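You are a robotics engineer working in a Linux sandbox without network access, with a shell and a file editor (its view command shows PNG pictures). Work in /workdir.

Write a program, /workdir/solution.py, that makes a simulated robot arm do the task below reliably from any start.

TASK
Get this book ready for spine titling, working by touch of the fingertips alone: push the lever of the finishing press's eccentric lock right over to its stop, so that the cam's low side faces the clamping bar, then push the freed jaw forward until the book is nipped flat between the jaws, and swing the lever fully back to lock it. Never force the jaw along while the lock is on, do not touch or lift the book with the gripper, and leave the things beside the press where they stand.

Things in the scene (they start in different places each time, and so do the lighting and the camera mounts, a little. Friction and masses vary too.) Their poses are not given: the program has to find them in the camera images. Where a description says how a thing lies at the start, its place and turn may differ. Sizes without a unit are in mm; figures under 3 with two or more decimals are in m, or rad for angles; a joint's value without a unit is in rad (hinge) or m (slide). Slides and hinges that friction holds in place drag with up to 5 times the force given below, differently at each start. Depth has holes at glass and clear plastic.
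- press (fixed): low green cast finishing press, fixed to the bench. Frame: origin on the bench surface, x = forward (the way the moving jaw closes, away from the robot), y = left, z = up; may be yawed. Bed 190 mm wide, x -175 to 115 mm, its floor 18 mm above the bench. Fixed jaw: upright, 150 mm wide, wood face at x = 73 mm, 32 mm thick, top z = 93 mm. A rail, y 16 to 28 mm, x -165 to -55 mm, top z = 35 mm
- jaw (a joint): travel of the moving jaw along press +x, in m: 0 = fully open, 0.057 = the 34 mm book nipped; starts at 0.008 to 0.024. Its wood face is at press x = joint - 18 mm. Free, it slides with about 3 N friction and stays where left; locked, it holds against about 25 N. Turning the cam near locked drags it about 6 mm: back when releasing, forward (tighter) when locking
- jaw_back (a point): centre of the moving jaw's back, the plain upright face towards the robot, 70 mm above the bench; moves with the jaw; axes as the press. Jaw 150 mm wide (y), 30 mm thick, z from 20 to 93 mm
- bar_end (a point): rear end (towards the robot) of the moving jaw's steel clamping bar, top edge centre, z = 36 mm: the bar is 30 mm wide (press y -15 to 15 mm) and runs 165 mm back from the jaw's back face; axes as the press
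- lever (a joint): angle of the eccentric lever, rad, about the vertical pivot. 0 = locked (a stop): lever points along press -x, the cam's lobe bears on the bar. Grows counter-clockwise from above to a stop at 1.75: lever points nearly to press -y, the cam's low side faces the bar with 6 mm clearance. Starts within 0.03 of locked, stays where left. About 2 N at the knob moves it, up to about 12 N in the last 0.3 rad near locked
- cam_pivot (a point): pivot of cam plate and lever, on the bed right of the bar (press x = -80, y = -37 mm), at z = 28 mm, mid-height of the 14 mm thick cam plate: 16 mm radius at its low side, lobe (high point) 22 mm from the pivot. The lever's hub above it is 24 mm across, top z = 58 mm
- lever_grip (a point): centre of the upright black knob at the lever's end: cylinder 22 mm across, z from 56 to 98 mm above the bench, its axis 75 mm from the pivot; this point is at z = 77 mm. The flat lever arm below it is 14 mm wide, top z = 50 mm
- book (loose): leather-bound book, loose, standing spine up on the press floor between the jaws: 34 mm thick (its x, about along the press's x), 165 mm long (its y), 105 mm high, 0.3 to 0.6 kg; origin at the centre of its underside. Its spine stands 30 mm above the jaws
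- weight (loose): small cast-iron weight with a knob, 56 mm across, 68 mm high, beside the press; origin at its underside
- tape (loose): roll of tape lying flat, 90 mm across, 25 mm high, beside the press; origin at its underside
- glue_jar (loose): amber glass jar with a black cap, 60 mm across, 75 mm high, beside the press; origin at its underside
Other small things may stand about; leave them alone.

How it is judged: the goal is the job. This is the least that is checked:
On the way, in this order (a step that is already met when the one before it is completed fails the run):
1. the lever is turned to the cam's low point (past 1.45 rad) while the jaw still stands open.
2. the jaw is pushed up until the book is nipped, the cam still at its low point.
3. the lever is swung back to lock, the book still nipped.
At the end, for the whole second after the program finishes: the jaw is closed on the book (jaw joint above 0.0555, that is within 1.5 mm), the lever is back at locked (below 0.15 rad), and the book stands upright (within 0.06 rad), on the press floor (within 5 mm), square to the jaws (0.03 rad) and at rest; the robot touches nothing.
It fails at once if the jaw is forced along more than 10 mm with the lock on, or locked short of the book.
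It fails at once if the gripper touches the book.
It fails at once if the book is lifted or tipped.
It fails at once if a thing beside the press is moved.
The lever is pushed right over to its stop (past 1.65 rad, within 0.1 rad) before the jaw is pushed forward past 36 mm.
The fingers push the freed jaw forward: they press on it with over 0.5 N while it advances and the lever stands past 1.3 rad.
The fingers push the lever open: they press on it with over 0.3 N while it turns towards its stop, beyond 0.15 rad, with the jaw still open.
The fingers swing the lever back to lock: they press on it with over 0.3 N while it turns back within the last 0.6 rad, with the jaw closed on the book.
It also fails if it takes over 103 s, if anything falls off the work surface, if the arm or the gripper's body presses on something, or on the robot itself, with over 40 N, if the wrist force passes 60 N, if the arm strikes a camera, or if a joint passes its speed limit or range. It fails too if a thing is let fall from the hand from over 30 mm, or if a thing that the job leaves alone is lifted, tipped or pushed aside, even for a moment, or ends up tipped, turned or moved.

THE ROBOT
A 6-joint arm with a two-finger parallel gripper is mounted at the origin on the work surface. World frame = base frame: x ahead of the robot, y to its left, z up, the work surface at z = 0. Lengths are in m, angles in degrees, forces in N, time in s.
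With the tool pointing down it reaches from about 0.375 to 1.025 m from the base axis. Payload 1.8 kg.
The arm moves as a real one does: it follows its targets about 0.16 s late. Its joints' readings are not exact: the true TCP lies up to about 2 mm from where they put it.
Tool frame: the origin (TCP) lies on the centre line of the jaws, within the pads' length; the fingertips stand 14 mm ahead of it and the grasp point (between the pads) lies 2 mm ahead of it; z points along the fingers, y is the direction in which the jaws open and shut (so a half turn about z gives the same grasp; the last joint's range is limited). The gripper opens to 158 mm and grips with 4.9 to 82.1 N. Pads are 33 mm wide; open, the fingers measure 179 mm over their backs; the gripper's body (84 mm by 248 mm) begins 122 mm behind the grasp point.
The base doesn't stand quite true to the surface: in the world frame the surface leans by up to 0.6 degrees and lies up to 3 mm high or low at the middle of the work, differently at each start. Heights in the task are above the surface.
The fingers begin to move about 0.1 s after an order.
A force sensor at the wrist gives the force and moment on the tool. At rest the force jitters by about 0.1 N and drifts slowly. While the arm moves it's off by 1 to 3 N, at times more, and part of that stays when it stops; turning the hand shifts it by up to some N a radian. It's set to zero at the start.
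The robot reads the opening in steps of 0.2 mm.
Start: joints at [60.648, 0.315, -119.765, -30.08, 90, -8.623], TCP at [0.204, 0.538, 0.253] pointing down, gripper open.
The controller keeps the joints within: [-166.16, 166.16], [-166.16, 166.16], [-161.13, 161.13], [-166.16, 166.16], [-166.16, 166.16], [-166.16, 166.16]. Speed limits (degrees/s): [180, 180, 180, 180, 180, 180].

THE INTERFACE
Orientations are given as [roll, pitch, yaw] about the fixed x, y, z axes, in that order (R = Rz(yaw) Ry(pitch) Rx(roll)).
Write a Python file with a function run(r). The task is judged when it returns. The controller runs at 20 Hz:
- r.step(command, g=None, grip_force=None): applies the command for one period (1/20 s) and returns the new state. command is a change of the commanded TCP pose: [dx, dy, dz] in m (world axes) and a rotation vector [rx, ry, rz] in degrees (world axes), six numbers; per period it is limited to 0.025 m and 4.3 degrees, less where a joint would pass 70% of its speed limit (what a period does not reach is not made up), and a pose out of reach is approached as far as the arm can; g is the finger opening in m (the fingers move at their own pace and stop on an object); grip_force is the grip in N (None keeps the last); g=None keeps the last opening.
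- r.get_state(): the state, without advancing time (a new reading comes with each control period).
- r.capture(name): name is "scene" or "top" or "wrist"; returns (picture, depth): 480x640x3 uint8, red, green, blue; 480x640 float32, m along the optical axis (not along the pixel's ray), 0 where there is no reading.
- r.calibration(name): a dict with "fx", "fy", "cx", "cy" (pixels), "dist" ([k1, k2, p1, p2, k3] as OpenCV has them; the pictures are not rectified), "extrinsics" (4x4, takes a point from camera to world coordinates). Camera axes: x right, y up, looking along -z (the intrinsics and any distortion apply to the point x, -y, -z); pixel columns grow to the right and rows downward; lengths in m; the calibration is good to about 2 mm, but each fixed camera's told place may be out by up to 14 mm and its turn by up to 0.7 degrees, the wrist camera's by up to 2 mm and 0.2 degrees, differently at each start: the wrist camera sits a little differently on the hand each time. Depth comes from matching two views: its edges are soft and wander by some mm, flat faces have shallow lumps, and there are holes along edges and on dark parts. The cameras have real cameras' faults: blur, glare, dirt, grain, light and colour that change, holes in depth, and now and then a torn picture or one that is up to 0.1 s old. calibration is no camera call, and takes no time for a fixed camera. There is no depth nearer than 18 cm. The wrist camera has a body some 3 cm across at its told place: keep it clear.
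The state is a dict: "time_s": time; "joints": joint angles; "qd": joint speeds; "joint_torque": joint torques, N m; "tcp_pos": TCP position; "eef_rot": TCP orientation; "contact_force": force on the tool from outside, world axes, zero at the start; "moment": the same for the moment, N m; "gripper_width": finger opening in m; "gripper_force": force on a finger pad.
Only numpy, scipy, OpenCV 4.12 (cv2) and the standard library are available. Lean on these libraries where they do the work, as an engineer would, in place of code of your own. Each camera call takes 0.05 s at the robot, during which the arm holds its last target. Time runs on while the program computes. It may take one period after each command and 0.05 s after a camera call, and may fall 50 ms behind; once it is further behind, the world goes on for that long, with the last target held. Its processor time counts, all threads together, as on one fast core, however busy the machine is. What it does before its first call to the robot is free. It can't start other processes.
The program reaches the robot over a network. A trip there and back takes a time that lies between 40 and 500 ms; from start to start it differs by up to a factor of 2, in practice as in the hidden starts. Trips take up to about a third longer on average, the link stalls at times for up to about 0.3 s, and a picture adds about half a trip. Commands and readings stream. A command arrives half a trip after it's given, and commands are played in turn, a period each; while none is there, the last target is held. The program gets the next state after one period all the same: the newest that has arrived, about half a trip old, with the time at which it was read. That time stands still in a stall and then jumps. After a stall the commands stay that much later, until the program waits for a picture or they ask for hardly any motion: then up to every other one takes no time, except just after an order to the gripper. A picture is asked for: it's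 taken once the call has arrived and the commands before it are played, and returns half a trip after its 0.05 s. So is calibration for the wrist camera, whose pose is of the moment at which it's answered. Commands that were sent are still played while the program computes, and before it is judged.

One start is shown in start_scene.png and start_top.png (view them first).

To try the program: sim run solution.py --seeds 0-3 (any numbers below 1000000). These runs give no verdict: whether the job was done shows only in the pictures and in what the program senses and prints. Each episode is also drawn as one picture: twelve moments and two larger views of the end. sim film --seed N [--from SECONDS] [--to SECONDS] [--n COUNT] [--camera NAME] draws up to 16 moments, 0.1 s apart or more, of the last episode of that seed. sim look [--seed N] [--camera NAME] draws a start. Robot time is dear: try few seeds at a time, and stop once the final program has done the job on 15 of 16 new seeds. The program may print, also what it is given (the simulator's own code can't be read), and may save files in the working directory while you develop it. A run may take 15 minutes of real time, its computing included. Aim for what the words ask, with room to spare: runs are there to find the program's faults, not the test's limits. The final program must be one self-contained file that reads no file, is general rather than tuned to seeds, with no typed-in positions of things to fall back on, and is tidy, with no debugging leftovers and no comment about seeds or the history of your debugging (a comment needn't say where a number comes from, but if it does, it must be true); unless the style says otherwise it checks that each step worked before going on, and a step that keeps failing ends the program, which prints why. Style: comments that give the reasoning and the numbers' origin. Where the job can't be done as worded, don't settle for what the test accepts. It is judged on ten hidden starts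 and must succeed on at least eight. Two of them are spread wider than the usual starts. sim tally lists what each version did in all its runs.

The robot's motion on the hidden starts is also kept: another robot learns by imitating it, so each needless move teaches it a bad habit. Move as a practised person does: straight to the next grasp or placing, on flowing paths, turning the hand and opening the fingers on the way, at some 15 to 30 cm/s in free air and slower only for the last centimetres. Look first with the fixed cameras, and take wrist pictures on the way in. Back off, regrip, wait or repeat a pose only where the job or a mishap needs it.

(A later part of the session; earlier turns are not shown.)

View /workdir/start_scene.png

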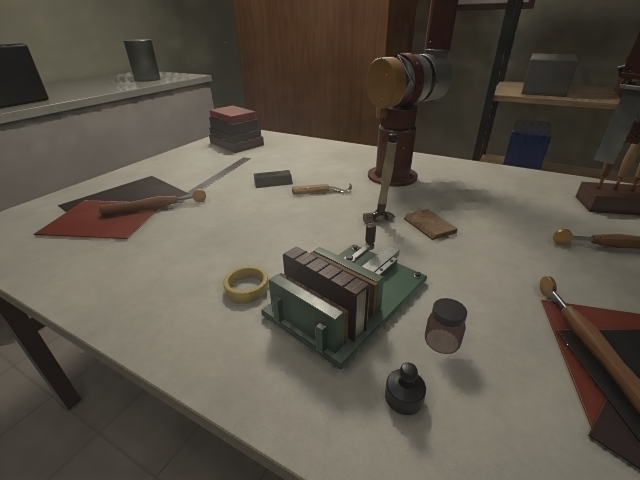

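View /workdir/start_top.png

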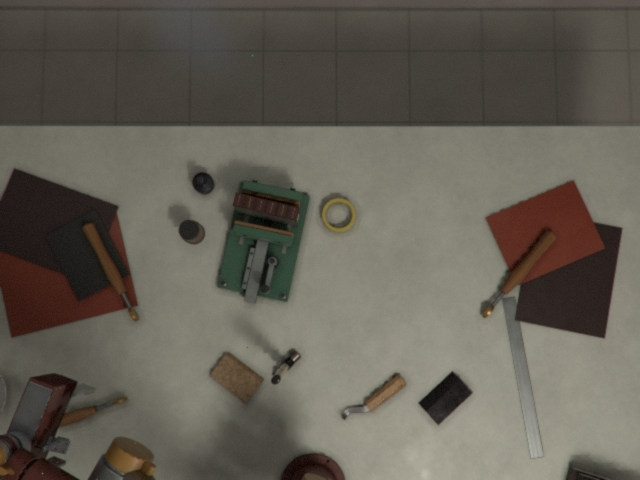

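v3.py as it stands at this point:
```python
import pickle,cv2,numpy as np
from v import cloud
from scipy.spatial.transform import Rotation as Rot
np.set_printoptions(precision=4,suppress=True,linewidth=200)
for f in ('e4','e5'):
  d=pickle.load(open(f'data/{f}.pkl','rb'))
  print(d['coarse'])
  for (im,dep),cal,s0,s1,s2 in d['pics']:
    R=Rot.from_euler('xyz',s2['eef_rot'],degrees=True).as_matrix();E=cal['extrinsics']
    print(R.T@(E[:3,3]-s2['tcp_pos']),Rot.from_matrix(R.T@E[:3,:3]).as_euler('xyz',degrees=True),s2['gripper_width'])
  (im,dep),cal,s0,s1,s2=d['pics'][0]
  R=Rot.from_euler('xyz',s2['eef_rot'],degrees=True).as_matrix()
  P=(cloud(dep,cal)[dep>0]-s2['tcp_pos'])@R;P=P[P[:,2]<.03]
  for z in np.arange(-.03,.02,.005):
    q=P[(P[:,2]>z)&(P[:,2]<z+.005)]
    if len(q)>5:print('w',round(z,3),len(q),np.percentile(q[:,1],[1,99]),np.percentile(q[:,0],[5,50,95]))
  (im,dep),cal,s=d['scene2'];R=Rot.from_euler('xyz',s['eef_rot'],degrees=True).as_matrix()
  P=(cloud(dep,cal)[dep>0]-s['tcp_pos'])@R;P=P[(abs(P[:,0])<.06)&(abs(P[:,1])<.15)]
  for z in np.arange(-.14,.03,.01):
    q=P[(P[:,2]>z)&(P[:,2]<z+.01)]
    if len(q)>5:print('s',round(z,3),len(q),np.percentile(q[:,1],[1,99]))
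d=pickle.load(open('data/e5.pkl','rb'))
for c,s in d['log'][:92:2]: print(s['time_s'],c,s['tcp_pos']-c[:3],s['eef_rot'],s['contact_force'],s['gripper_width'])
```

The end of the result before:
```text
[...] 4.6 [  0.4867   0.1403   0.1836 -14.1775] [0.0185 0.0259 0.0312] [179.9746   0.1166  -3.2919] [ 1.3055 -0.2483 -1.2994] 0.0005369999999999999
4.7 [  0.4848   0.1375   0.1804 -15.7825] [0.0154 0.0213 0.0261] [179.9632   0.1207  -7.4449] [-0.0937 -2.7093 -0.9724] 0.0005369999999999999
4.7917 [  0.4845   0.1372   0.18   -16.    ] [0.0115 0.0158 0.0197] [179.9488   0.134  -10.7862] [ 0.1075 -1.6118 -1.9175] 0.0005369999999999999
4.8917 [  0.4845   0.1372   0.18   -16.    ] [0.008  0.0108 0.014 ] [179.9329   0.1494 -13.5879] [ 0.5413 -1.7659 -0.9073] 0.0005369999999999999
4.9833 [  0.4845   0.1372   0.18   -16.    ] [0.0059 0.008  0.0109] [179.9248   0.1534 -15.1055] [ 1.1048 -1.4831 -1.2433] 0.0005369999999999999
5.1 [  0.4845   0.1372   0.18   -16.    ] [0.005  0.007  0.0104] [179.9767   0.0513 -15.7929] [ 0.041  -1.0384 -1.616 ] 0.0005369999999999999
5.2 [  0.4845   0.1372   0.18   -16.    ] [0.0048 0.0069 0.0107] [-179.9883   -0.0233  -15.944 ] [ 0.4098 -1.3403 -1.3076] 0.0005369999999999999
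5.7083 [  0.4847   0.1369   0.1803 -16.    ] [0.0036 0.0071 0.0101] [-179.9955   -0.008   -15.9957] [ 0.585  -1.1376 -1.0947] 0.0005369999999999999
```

```bash
cd /workdir; for s in 10 11 12 13 14 15 16 17 18 19 20 21; do sim look --seed $s --camera top; done; ls pics
```

```text
picture: /workdir/pics/look_1.png
picture: /workdir/pics/look_2.png
picture: /workdir/pics/look_3.png
picture: /workdir/pics/look_4.png
picture: /workdir/pics/look_5.png
picture: /workdir/pics/look_6.png
picture: /workdir/pics/look_7.png
picture: /workdir/pics/look_8.png
picture: /workdir/pics/look_9.png
picture: /workdir/pics/look_10.png
picture: /workdir/pics/look_11.png
picture: /workdir/pics/look_12.png
film_6_0.png
film_6_1.png
look_1.png
look_10.png
look_11.png
look_12.png
look_2.png
look_3.png
look_4.png
look_5.png
look_6.png
look_7.png
look_8.png
look_9.png
```

```bash
cd /workdir; python3 -c "
import cv2,numpy as np
a=[cv2.resize(cv2.imread(f'pics/look_{i}.png'),(640,480))[90:,80:560] for i in range(1,13)]
cv2.imwrite('a.png',np.vstack([np.hstack(a[i:i+4]) for i in (0,4,8)]))"
```

View /workdir/a.png

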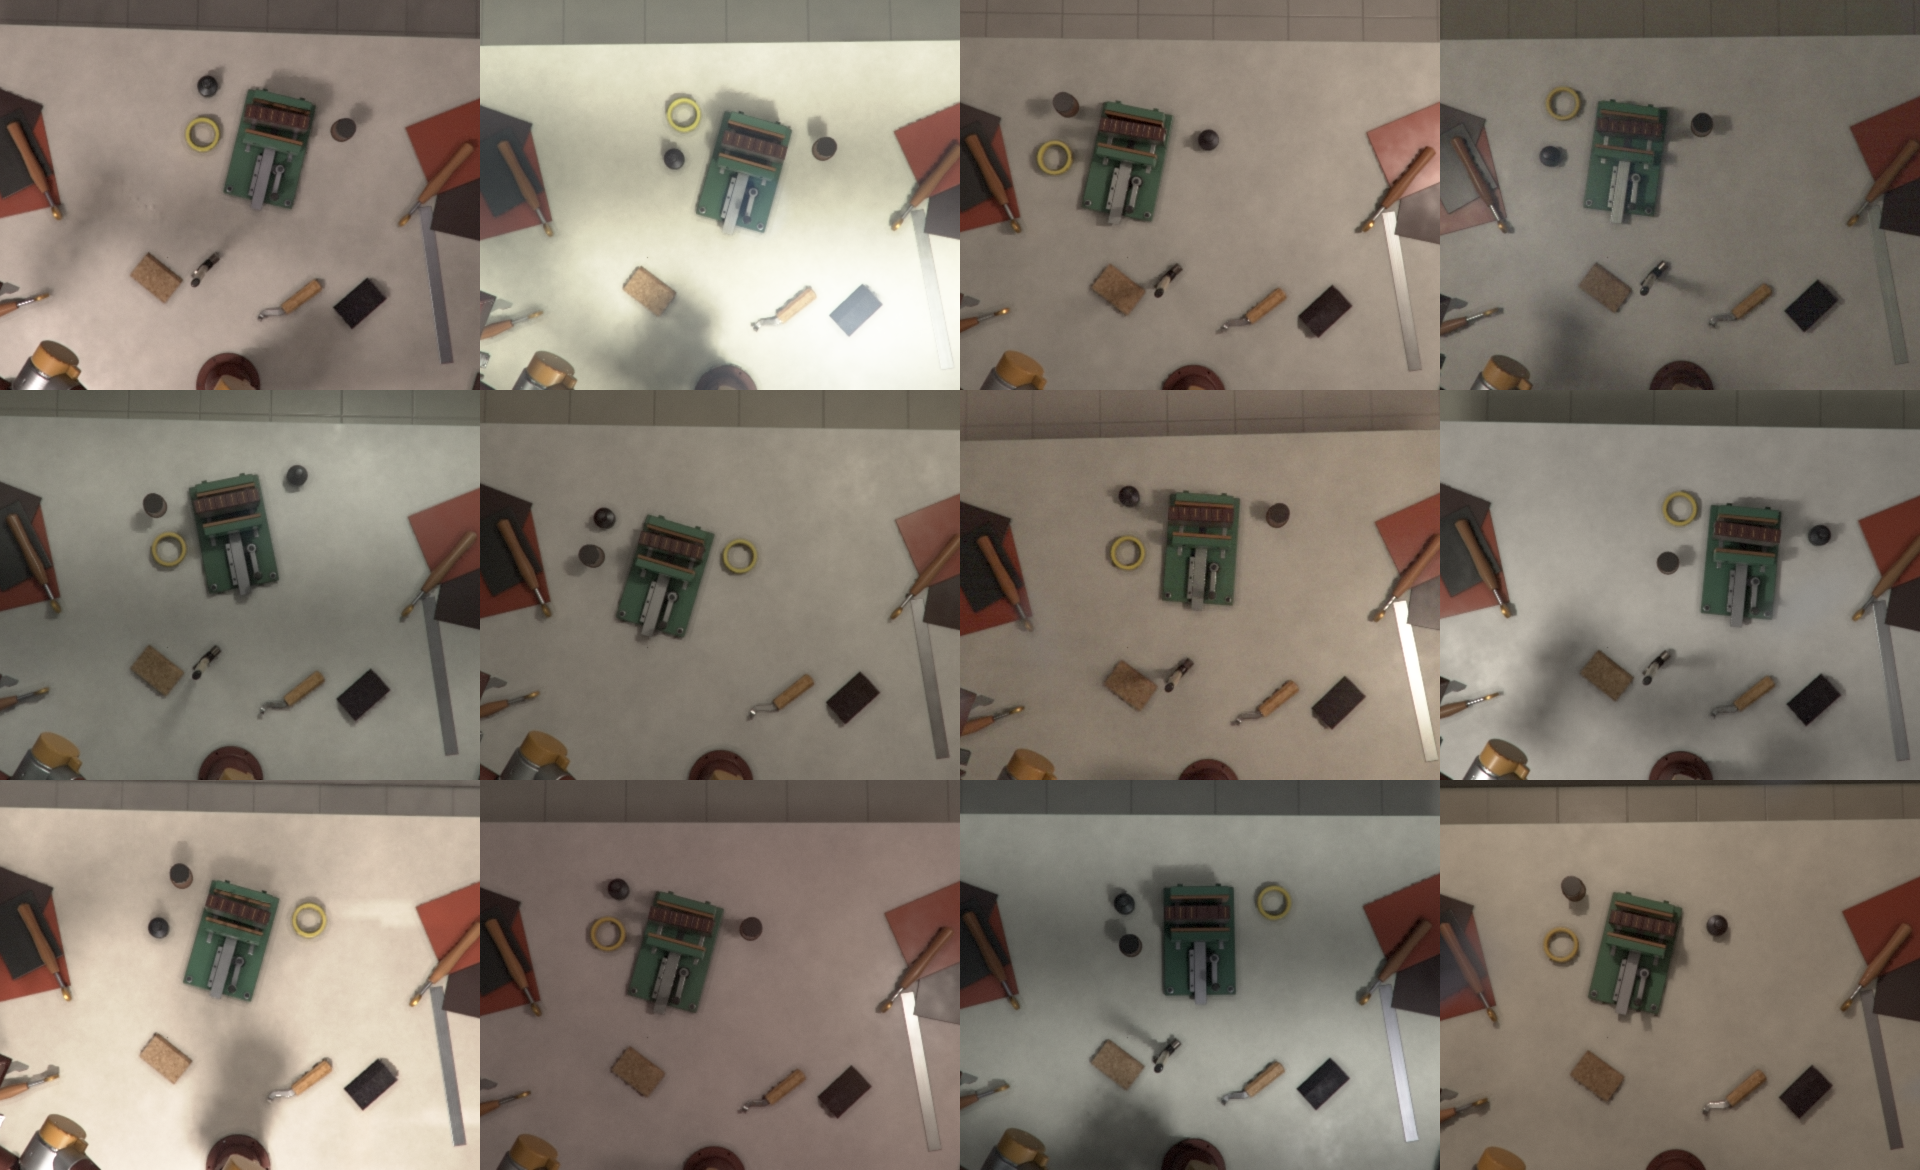

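```bash
cd /workdir; cat > solution.py <<'E'
"""Nip a book in a finishing press: unlock the lever, push the jaw home, lock again.

The shut fingers serve as one flat blade, and nothing is grasped. The top camera finds the
press roughly; one wrist picture on the way in fixes it to a few mm; each of the three pushes
then ends by touch, on the force that rises at its stop. All three are made at one height.

Units are m, rad, s and N. A "pose" is (x, y, z, yaw) of the TCP with the tool pointing down.
"""
from dataclasses import dataclass, replace

import cv2
import numpy as np
from scipy import ndimage
from scipy.interpolate import BSpline
from scipy.optimize import least_squares
from scipy.spatial.transform import Rotation

# ---- The press in its own frame, from the task's description ----
PIVOT = np.array([-0.080, -0.037])
LEVER_LENGTH = 0.075
LEVER_STOP = 1.75
KNOB_RADIUS, KNOB_TOP = 0.011, 0.098
JAW_BACK = -0.048        # x of the jaw's back at travel 0: wood face at -18 mm, 30 mm thick
JAW_FACE = -0.018
JAW_TOP = 0.093
JAW_START = 0.016        # middle of the starting range, 8 to 24 mm
JAW_NIPPED = 0.057
JAW_DRAG = 0.006         # releasing the cam drags the jaw back by this much

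# ---- The robot ----
PERIOD = 0.05
# Commands are increments of the commanded pose, which starts here, as the task states. The
# first readings cannot stand in for it: they can lie 1 cm lower until the arm gets going.
START_POSE = np.array([0.204, 0.538, 0.253, np.radians(60.648 + 8.623)])  # yaw = joint 1 - 6
TIP_AHEAD = 0.014
BLADE_HALF = 0.0105      # half thickness of the shut fingers: (179 - 158 mm) / 2


class Failure(Exception):
    """A step that cannot be done; the message says why."""


# =============================== Seeing ===============================

@dataclass
class Press:
    """The press's frame in the world, and its two joints as last seen or felt."""
    origin: np.ndarray
    axes: np.ndarray
    jaw: float
    lever: float

    @property
    def yaw(self):
        return np.arctan2(self.axes[1, 0], self.axes[0, 0])

    def points(self, world):
        return (world - self.origin) @ self.axes

    def to_world(self, poses):
        return np.c_[poses[:, :3] @ self.axes.T + self.origin, poses[:, 3] + self.yaw]

    def from_world(self, pose):
        return np.r_[self.points(pose[:3]), pose[3] - self.yaw]

    def moved(self, dx, dy, dyaw):
        turn = Rotation.from_rotvec([0, 0, dyaw]).as_matrix()
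        return replace(self, origin=self.origin + self.axes @ [dx, dy, 0], axes=self.axes @ turn)


def point_cloud(depth, cal, stride=2):
    """World points of the pixels that have a depth."""
    v, u = (stride * i for i in np.nonzero(depth[::stride, ::stride] > 0))
    if len(u) < 1000:
        raise Failure("the picture has next to no depth")
    matrix = np.array([[cal["fx"], 0, cal["cx"]], [0, cal["fy"], cal["cy"]], [0, 0, 1]])
    pixels = np.c_[u, v].astype(np.float32)[:, None]
    rays = cv2.undistortPoints(pixels, matrix, np.asarray(cal["dist"], float))[:, 0]
    local = np.c_[rays[:, 0], -rays[:, 1], -np.ones(len(u))] * depth[v, u][:, None]
    pose = np.asarray(cal["extrinsics"])
    return local @ pose[:3, :3].T + pose[:3, 3]


def bench_plane(points):
    """(a, b, c) of the bench, z = a x + b y + c, fitted in ever narrower bands."""
    points = points[np.abs(points[:, 2]) < 0.04][::5]
    if len(points) < 200:
        raise Failure("the bench is not in view")
    design = np.c_[points[:, :2], np.ones(len(points))]
    # A low percentile starts the fit below the press's bed, which can fill much of the view.
    plane = np.array([0, 0, np.percentile(points[:, 2], 30)])
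    for band in (0.010, 0.008, 0.005):
        near = np.abs(points[:, 2] - design @ plane) < band
        plane = np.linalg.lstsq(design[near], points[near, 2], rcond=None)[0]
    return plane


def on_bench(plane, x, y, yaw):
    """Origin and axes of a frame that stands on the bench at (x, y)."""
    up = np.array([-plane[0], -plane[1], 1.0])
    up /= np.linalg.norm(up)
    left = np.cross(up, [np.cos(yaw), np.sin(yaw), 0])
    left /= np.linalg.norm(left)
    return np.array([x, y, plane @ [x, y, 1]]), np.c_[np.cross(left, up), left, up]


def lever_axes(angle):
    """Unit vectors along the lever, and the way its knob moves as it opens."""
    c, s = np.cos(angle), np.sin(angle)
    return np.stack([-c, -s], -1), np.stack([s, -c], -1)


def outlines(x, y, jaw, lever):
    """Each part from above: signed distances of (x, y) to its outline, and its top's height."""
    def box(x0, x1, y0, y1, u=x, v=y):
        return np.maximum(np.abs(u - (x0 + x1) / 2) - (x1 - x0) / 2,
                          np.abs(v - (y0 + y1) / 2) - (y1 - y0) / 2)

    along, across = lever_axes(lever)
    u = (x - PIVOT[0]) * along[0] + (y - PIVOT[1]) * along[1]
    v = (x - PIVOT[0]) * across[0] + (y - PIVOT[1]) * across[1]
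    back = JAW_BACK + jaw
    return [
        (box(-0.175, 0.115, -0.095, 0.095), 0.018),                   # bed
        (box(-0.165, -0.055, 0.016, 0.028), 0.035),                   # rail
        (np.hypot(u, v + 0.003) - 0.019, 0.035),                      # cam: radius 16 to 22 mm
        (box(back - 0.165, back, -0.015, 0.015), 0.036),              # bar
        (box(0, LEVER_LENGTH, -0.007, 0.007, u, v), 0.050),           # lever arm
        (np.hypot(u, v) - 0.012, 0.058),                              # hub
        (box(back, JAW_FACE + jaw, -0.075, 0.075), JAW_TOP),          # moving jaw
        (box(0.073, 0.105, -0.075, 0.075), JAW_TOP),                  # fixed jaw
        (np.hypot(u - LEVER_LENGTH, v) - KNOB_RADIUS, KNOB_TOP),      # knob
    ]


def surface_distance(points, jaw, lever):
    """Signed distance of press-frame points to the press on its bench, all parts as prisms."""
    x, y, z = points.T
    distance = z
    for outline, top in outlines(x, y, jaw, lever):
        distance = np.minimum(distance, np.maximum(outline, z - top))
    return distance


def find_press(depth, cal):
    """Rough pose of the press: correlate the top camera's height map with the model's."""
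    cell = 0.004
    low, high = np.array([0.2, -0.55]), np.array([1.1, 0.55])    # the arm's reach, ahead of it
    points = point_cloud(depth, cal, stride=1)
    points = points[np.all((points[:, :2] > low) & (points[:, :2] < high), axis=1)]
    plane = bench_plane(points)
    index = ((points[:, :2] - low) / cell).astype(int)
    heights = np.full(np.ceil((high - low) / cell).astype(int) + 1, np.nan, np.float32)
    heights[index[:, 0], index[:, 1]] = points[:, 2] - points[:, :2] @ plane[:2] - plane[2]
    nearest = ndimage.distance_transform_edt(np.isnan(heights), return_distances=False,
                                             return_indices=True)
    heights = np.clip(heights[tuple(nearest)], 0, 0.13)

    half, centre = 45, -0.030                  # a 36 cm template about the middle of the bed
    gx, gy = np.mgrid[-half:half + 1, -half:half + 1].astype(np.float32) * cell
    matches = []
    for yaw in np.radians(np.arange(-60, 61, 4)):
        c, s = float(np.cos(yaw)), float(np.sin(yaw))
        x, y = gx * c + gy * s + centre, gy * c - gx * s
        template = np.zeros_like(x)
        for outline, top in outlines(x, y, JAW_START, 0.0):
            template[outline < 0] = top
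        template[(np.abs(x - 0.044) < 0.017) & (np.abs(y) < 0.0825)] = 0.123     # the book
        _, score, _, (j, i) = cv2.minMaxLoc(
            cv2.matchTemplate(heights, template, cv2.TM_CCOEFF_NORMED))
        x0, y0 = low + (np.array([i, j]) + half + 0.5) * cell - centre * np.array([c, s])
        matches.append((score, x0, y0, yaw))
    score, x0, y0, yaw = max(matches)
    if score < 0.6:                            # the press scores above 0.8
        raise Failure(f"no press in the top picture (best match {score:.2f})")
    return Press(*on_bench(plane, x0, y0, yaw), JAW_START, 0.0)


def fit_press(depth, cal, guess):
    """Fit the model's place, turn and joints to a wrist picture's depth."""
    world = point_cloud(depth, cal)
    press = Press(*on_bench(bench_plane(world), *guess.origin[:2], guess.yaw),
                  guess.jaw, guess.lever)

    def sample(margin, edges_only, count):
        """Points on and about the press, short of the book, whose place is not modelled."""
        p = press.points(world)
        p = p[(p[:, 0] > -0.21 - margin) & (p[:, 0] < JAW_FACE + press.jaw + margin)
              & (np.abs(p[:, 1]) < 0.125) & (p[:, 2] < KNOB_TOP + 0.006)]
        if edges_only:
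            parts = outlines(p[:, 0], p[:, 1], press.jaw, press.lever)
            p = p[np.min([np.abs(outline) for outline, _ in parts], axis=0) < margin]
        if len(p) < 500:
            raise Failure("too little of the press is in the wrist picture")
        return p[np.linspace(0, len(p) - 1, count).astype(int)]

    def misfit(q, p):
        c, s = np.cos(q[2]), np.sin(q[2])
        turned = (p - [q[0], q[1], 0]) @ np.array([[c, -s, 0], [s, c, 0], [0, 0, 1]])
        return surface_distance(turned, q[3], q[4])

    # The top camera's errors (14 mm, and 0.7 degrees at 1.6 m) add up to some 35 mm: try a grid
    # of shifts that wide first, so that the fit does not take the lever for the bar.
    p = sample(0.02, False, 400)
    shifts = np.mgrid[-5:6, -5:6, 0:1].reshape(3, -1).T * 0.009
    miss = surface_distance((p - shifts[:, None]).reshape(-1, 3), press.jaw, press.lever)
    cost = np.minimum(np.abs(miss), 0.010).reshape(len(shifts), -1).mean(axis=1)
    press = press.moved(*shifts[np.argmin(cost), :2], 0)

    for margin, edges_only, count, scale in ((0.012, False, 1000, 0.004),
                                             (0.005, True, 2500, 0.001)):
        p = sample(margin, edges_only, count)
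        q = least_squares(misfit, [0, 0, 0, press.jaw, press.lever], args=(p,), loss="cauchy",
                          f_scale=scale, x_scale=[1, 1, 10, 1, 13], ftol=1e-3, max_nfev=12).x
        press = replace(press.moved(*q[:3]), jaw=q[3], lever=q[4])
    press.agreement = np.mean(np.abs(misfit(q, p)) < 0.002)
    return press
E
cat > t1.py <<'E'
import pickle,time,numpy as np,cv2,sys
from solution import *
np.set_printoptions(precision=4,suppress=True,linewidth=200)
rng=np.random.default_rng(0);ims=[]
for f in ('e4','e5'):
  d=pickle.load(open(f'data/{f}.pkl','rb'))
  (im,dep),cal=d['top'];t=time.process_time();g=find_press(dep,cal);print('top',g.origin,g.yaw,time.process_time()-t)
  for (im,dep),cal,*_ in d['pics']:
    t=time.process_time();p=fit_press(dep,cal,g);print(p.origin,'%.4f jaw %.4f lev %.3f ag %.2f t %.3f'%(p.yaw,p.jaw,p.lever,p.agreement,time.process_time()-t),p.axes[:,2])
    E=[]
    for k in range(15):
      g2=replace(p.moved(*rng.uniform(-.035,.035,2),rng.uniform(-.06,.06)),jaw=.016,lever=0);q=fit_press(dep,cal,g2);E.append(np.r_[q.origin[:2]-p.origin[:2],q.yaw-p.yaw,q.jaw-p.jaw,q.lever-p.lever,q.agreement-p.agreement])
    print('    ',np.abs(E).max(0))
    gx,gy=np.mgrid[-.22:.12:.0005,-.13:.1:.0005];o=cv2.resize(im[...,::-1],None,fx=2,fy=2,interpolation=cv2.INTER_CUBIC)
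    for ol,top in outlines(gx,gy,p.jaw,p.lever):
      k=abs(ol)<.00025;W=np.c_[gx[k],gy[k],np.full(k.sum(),top)]@p.axes.T+p.origin;Ex=cal['extrinsics'];L=(W-Ex[:3,3])@Ex[:3,:3]*[1,-1,-1]
      uv=cv2.projectPoints(L,np.zeros(3),np.zeros(3),np.array([[cal['fx'],0,cal['cx']],[0,cal['fy'],cal['cy']],[0,0,1]]),cal['dist'])[0][:,0]*2+.5
      for u,v in uv[::3].round().astype(int):
        if 0<=u<1280 and 0<=v<960:o[v,u]=(0,255,255)
    ims.append(o[:700,500:1200])
cv2.imwrite('a.png',np.hstack([ims[1],ims[5]]))
E
OMP_NUM_THREADS=1 OPENBLAS_NUM_THREADS=1 python3 t1.py
```

View /workdir/a.png

```text
top [ 0.6188  0.1243 -0.0078] 0.279355285885957 0.10404701899999996
[0.6278 0.0988 0.0005] 0.2691 jaw 0.0133 lev 0.016 ag 0.91 t 0.028 [0.0051 0.0013 1.    ]
     [0.0002 0.0001 0.0012 0.0002 0.0027 0.0068]
[ 0.6278  0.0991 -0.    ] 0.2693 jaw 0.0138 lev 0.016 ag 0.92 t 0.026 [0.006  0.0019 1.    ]
     [0.0004 0.0005 0.0027 0.0002 0.0032 0.008 ]
[0.6285 0.0988 0.0003] 0.2646 jaw 0.0127 lev 0.022 ag 0.89 t 0.032 [0.0053 0.002  1.    ]
     [0.0003 0.0003 0.0043 0.0006 0.0048 0.0072]
[0.6284 0.0969 0.0001] 0.2640 jaw 0.0121 lev -0.171 ag 0.97 t 0.031 [0.0059 0.0015 1.    ]
     [0.0003 0.0001 0.0009 0.0003 0.7979 0.0032]
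top [0.6108 0.0677 0.0055] -0.2792145931654793 0.09850136199999993
[0.6001 0.064  0.004 ] -0.2913 jaw 0.0215 lev 0.041 ag 0.90 t 0.024 [-0.003  -0.0079  1.    ]
     [0.0002 0.0001 0.0009 0.0002 0.002  0.0064]
[0.5998 0.064  0.0041] -0.2912 jaw 0.0215 lev 0.035 ag 0.92 t 0.028 [-0.003  -0.0065  1.    ]
     [0.0001 0.0003 0.0023 0.0002 0.003  0.0084]
[0.5994 0.0645 0.0043] -0.2857 jaw 0.0226 lev 0.026 ag 0.84 t 0.031 [-0.0033 -0.0064  1.    ]
     [0.0004 0.0014 0.0174 0.0026 0.0276 0.0188]
[0.6013 0.0626 0.0044] -0.2910 jaw 0.0201 lev 0.027 ag 0.96 t 0.025 [-0.0011 -0.005   1.    ]
     [0.0001 0.0001 0.0005 0.0002 0.2773 0.018 ]
```

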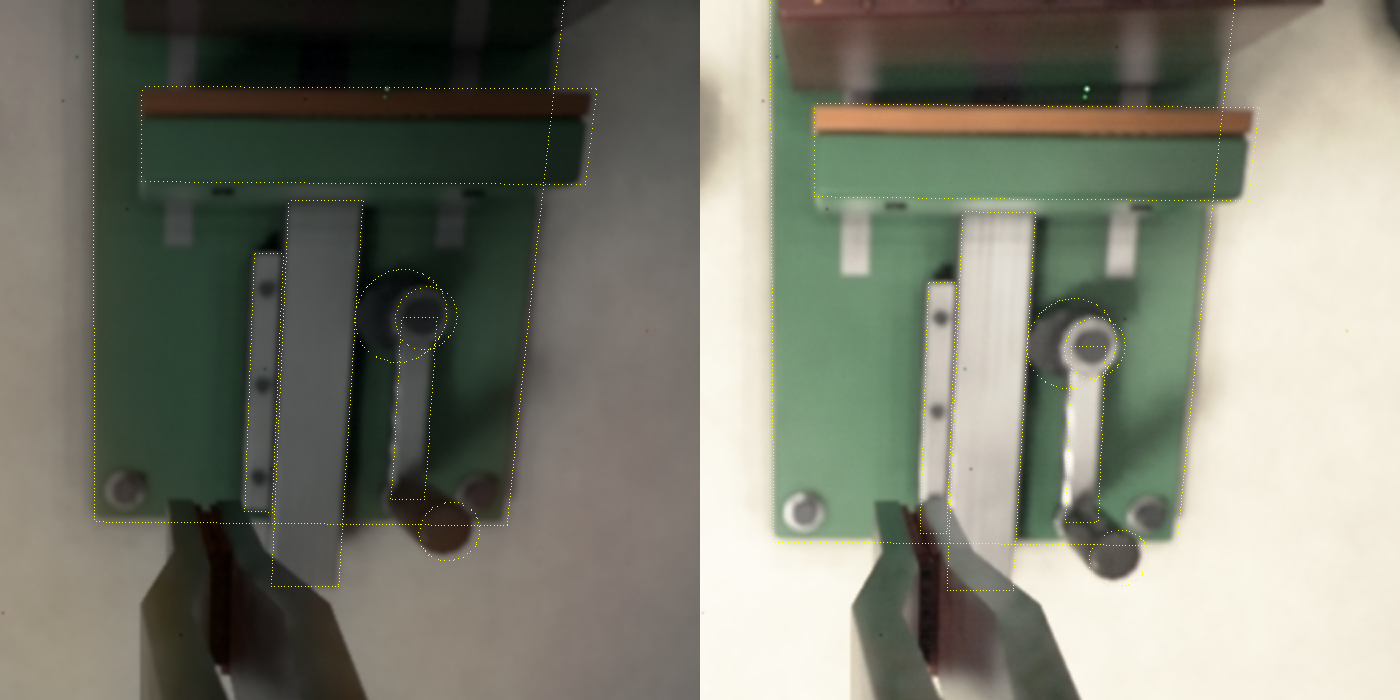

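```bash
cd /workdir; cp solution.py see.py; cat > mot.py <<'E'


# =============================== Moving ===============================
FREE_SPEED, PUSH_SPEED, TOUCH_SPEED, CREEP_SPEED = 0.28, 0.09, 0.04, 0.008
ACCELERATION = 0.6
TURN_RATE = np.radians(75)
WORK_Z = 0.078 + TIP_AHEAD
LOOK_POSE = np.array([-0.160, 0.045, 0.185, 0.1])

def curve(*poses):
    degree = min(3, len(poses) - 1)
    knots = np.r_[[0] * degree, np.linspace(0, 1, len(poses) - degree + 1), [1] * degree]
    return BSpline(knots, np.array(poses), degree)(np.linspace(0, 1, 150))

def schedule(path, limits):
    steps = np.diff(path, axis=0)
    ds = np.maximum(np.linalg.norm(steps[:, :3], axis=1), 1e-9)
    heading = steps[:, :3] / ds[:, None]
    bend = np.linalg.norm(np.diff(heading, axis=0), axis=1) / ds[1:]
    v = np.array(np.broadcast_to(limits, len(path)), float)
    v[1:] = np.minimum(v[1:], TURN_RATE * ds / np.maximum(np.abs(steps[:, 3]), 1e-12))
    v[1:-1] = np.minimum(v[1:-1], np.sqrt(ACCELERATION / np.maximum(bend, 1e-6)))
    v[[0, -1]] = 0
    for i in range(len(ds)):
        v[i + 1] = min(v[i + 1], np.sqrt(v[i] ** 2 + 2 * ACCELERATION * ds[i]))
    for i in reversed(range(len(ds))):
        v[i] = min(v[i], np.sqrt(v[i + 1] ** 2 + 2 * ACCELERATION * ds[i]))
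    times = np.r_[0, np.cumsum(2 * ds / (v[:-1] + v[1:]))]
    ticks = np.arange(1, np.ceil(times[-1] / PERIOD) + 1) * PERIOD
    index = np.interp(ticks, times, np.arange(len(path)))
    return np.stack([np.interp(ticks, times, c) for c in path.T], 1), index

class Arm:
    def __init__(self, robot):
        self.robot, self.target, self.state = robot, START_POSE.copy(), robot.get_state()
    def step(self, pose):
        d = pose - self.target
        self.state = self.robot.step([*d[:3], 0, 0, np.degrees(d[3])], g=0.0, grip_force=40)
        self.target = pose
    def move(self, path):
        for pose in schedule(path, FREE_SPEED)[0]:
            self.step(pose)

def lever_pose(angle, side):
    along, across = lever_axes(angle)
    xy = PIVOT + LEVER_LENGTH * along - side * (KNOB_RADIUS + BLADE_HALF) * across
    return np.c_[xy, np.full(len(xy), WORK_Z), angle]

def push(arm, press, name, via, track, dirs, length):
    u = np.arange(-0.008, length + 0.010, 0.0005)
    line = track(u); way = dirs(u) @ press.axes[:, :2].T
    lead = line[0].copy(); lead[:2] -= 0.008 * dirs(u)[0]
    approach = curve(press.from_world(arm.target), *via, lead, line[0])[:-1]
    lim = np.where(u < 0.003, TOUCH_SPEED, np.where(u < length - 0.005, PUSH_SPEED, CREEP_SPEED))
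    world = press.to_world(np.r_[approach, line])
    poses, index = schedule(world, np.r_[np.full(len(approach), FREE_SPEED), lim])
    hist = []
    for pose, i in zip(poses, index - len(approach)):
        arm.step(pose); s = arm.state
        k = np.argmin(np.linalg.norm(world[len(approach):, :3] - s["tcp_pos"], axis=1))
        f = -s["contact_force"] @ way[k]
        uc = np.interp(i, np.arange(len(u)), u)
        um = u[k] + (s["tcp_pos"] - world[len(approach) + k, :3]) @ way[k]
        LOG.append((name, s["time_s"], uc, um, length, f, *s["contact_force"], *press.points(s["tcp_pos"]), s["gripper_width"]))
        if np.linalg.norm(s["contact_force"]) > 27: break
    for _ in range(4):
        arm.step(arm.target); s = arm.state
        LOG.append((name, s["time_s"], uc, u[k] + (s["tcp_pos"] - world[len(approach) + k, :3]) @ way[k], length, -s["contact_force"] @ way[k], *s["contact_force"], *press.points(s["tcp_pos"]), s["gripper_width"]))
    print(name, uc, um, length, f, s["time_s"])
LOG = []
def run(r):
    import pickle, os
    press = find_press(r.capture("top")[1], r.calibration("top"))
    arm = Arm(r)
    goal = press.to_world(LOOK_POSE[None])[0]
    mid = 0.25 * arm.target + 0.75 * goal; mid[2] = arm.target[2]
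    arm.move(curve(arm.target, mid, goal))
    for _ in range(7): arm.step(arm.target)
    im, dep = r.capture("wrist"); s1 = r.get_state(); cal = r.calibration("wrist"); s2 = r.get_state()
    print(arm.target, s1["tcp_pos"], s2["tcp_pos"], s1["eef_rot"], s2["eef_rot"])
    press = fit_press(dep, cal, press); print(press, press.agreement)
    Z = WORK_Z; L = LEVER_LENGTH; a0 = press.lever
    push(arm, press, "open", [[-0.155, 0.015, Z + 0.005, 0]], lambda u: lever_pose(a0 + u / L, 1), lambda u: lever_axes(a0 + u / L)[1], (LEVER_STOP - a0) * L)
    j0 = press.jaw - JAW_DRAG; x0 = JAW_BACK + j0 - BLADE_HALF
    push(arm, press, "jaw", [[-0.100, -0.115, Z, 1.75], [-0.098, -0.060, Z, 1.68], [x0 - 0.025, -0.005, Z, np.pi / 2]],
         lambda u: np.c_[x0 + u, 0 * u, Z + 0 * u, np.pi / 2 + 0 * u], lambda u: np.c_[1 + 0 * u, 0 * u], JAW_NIPPED - j0)
    push(arm, press, "lock", [[-0.018, 0, Z, np.pi / 2], [-0.020, -0.06, Z, 1.68], [-0.020, -0.100, Z, 1.8]],
         lambda u: lever_pose(LEVER_STOP - u / L, -1), lambda u: -lever_axes(LEVER_STOP - u / L)[1], LEVER_STOP * L)
    here = press.from_world(arm.target)
    arm.move(press.to_world(curve(here, here + [0, -0.02, 0, 0], here + [0, -0.02, 0.07, 0])))
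    for _ in range(7): arm.step(arm.target)
    pickle.dump((LOG, im, dep, cal, r.capture("wrist"), r.calibration("wrist")), open("/workdir/data/p_%.4f.pkl" % press.origin[0], "wb"))
E
cat see.py mot.py > try1.py; sim run try1.py --seeds 0-1; ls data
```

```text
seed 0: ran (11.37 s, 0.12 s of it while the program computed)
  peaks (forces smoothed over 0.04 s; joint_speed as a share of its limit): {'wrist_N': 57.07, 'joint_speed': 0.43}
  printed:
    [ 0.47011813  0.15360648  0.19174191 -0.17921459] [0.46952964 0.15371403 0.19147989] [0.46955581 0.15359679 0.19133823] [-1.79990571e+02 -2.20751847e-02 -1.02306405e+01] [-1.79995346e+02 -8.20267961e-03 -1.02449007e+01]
    Press(origin=array([0.59985456, 0.06368392, 0.00384306]), axes=array([[ 9.58204156e-01,  2.86073165e-01, -2.63441101e-03],
           [-2.86084424e-01,  9.58183330e-01, -6.35675526e-03],
           [ 7.05751614e-04,  6.84473327e-03,  9.99976325e-01]]), jaw=np.float64(0.02163950161073128), lever=np.float64(0.028926273072581575)) 0.9168
    open 0.13880993169532788 0.1304877786639034 0.12908052951955637 23.38572223457014 7.9917
    jaw -0.008 -0.04262597737345126 0.041360498389268724 34.40554104260237 8.2417
    lock -0.008 0.03878244517670002 0.13125 -31.44108780259813 8.4917
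seed 1: ran (11.03 s, 0.12 s of it while the program computed)
  peaks (forces smoothed over 0.04 s; joint_speed as a share of its limit): {'wrist_N': 42.92, 'joint_speed': 0.41}
  printed:
    [0.45478051 0.12172204 0.17904737 0.37935529] [0.45435343 0.12184294 0.17898012] [0.45430766 0.12172269 0.17873835] [ 1.79987395e+02 -4.36523610e-02  2.17610868e+01] [ 1.79994577e+02 -1.93764821e-02  2.17538310e+01]
    Press(origin=array([ 6.28333684e-01,  9.84489701e-02, -3.48923091e-04]), axes=array([[ 9.65226972e-01, -2.61333374e-01,  6.46217266e-03],
           [ 2.61326880e-01,  9.65248600e-01,  1.84459693e-03],
           [-6.71965785e-03, -9.17152894e-05,  9.99977419e-01]]), jaw=np.float64(0.013218609912320978), lever=np.float64(0.015624068161594356)) 0.922
    open 0.1372933610433727 0.13144894495370787 0.13007819488788042 19.843604140994707 7.6667
    jaw -0.008 -0.03434183313617423 0.049781390087679026 29.867010821683312 7.9083
    lock -0.008 0.038943291909367815 0.13125 -30.774083060118766 8.1583
seed 0 drawn, picture: /workdir/pics/film_8_0.png
seed 1 drawn, picture: /workdir/pics/film_8_1.png
2 run
e4.pkl
e5.pkl
g0.pkl
g1.pkl
g2.pkl
g3.pkl
p_0.5999.pkl
p_0.6283.pkl
```

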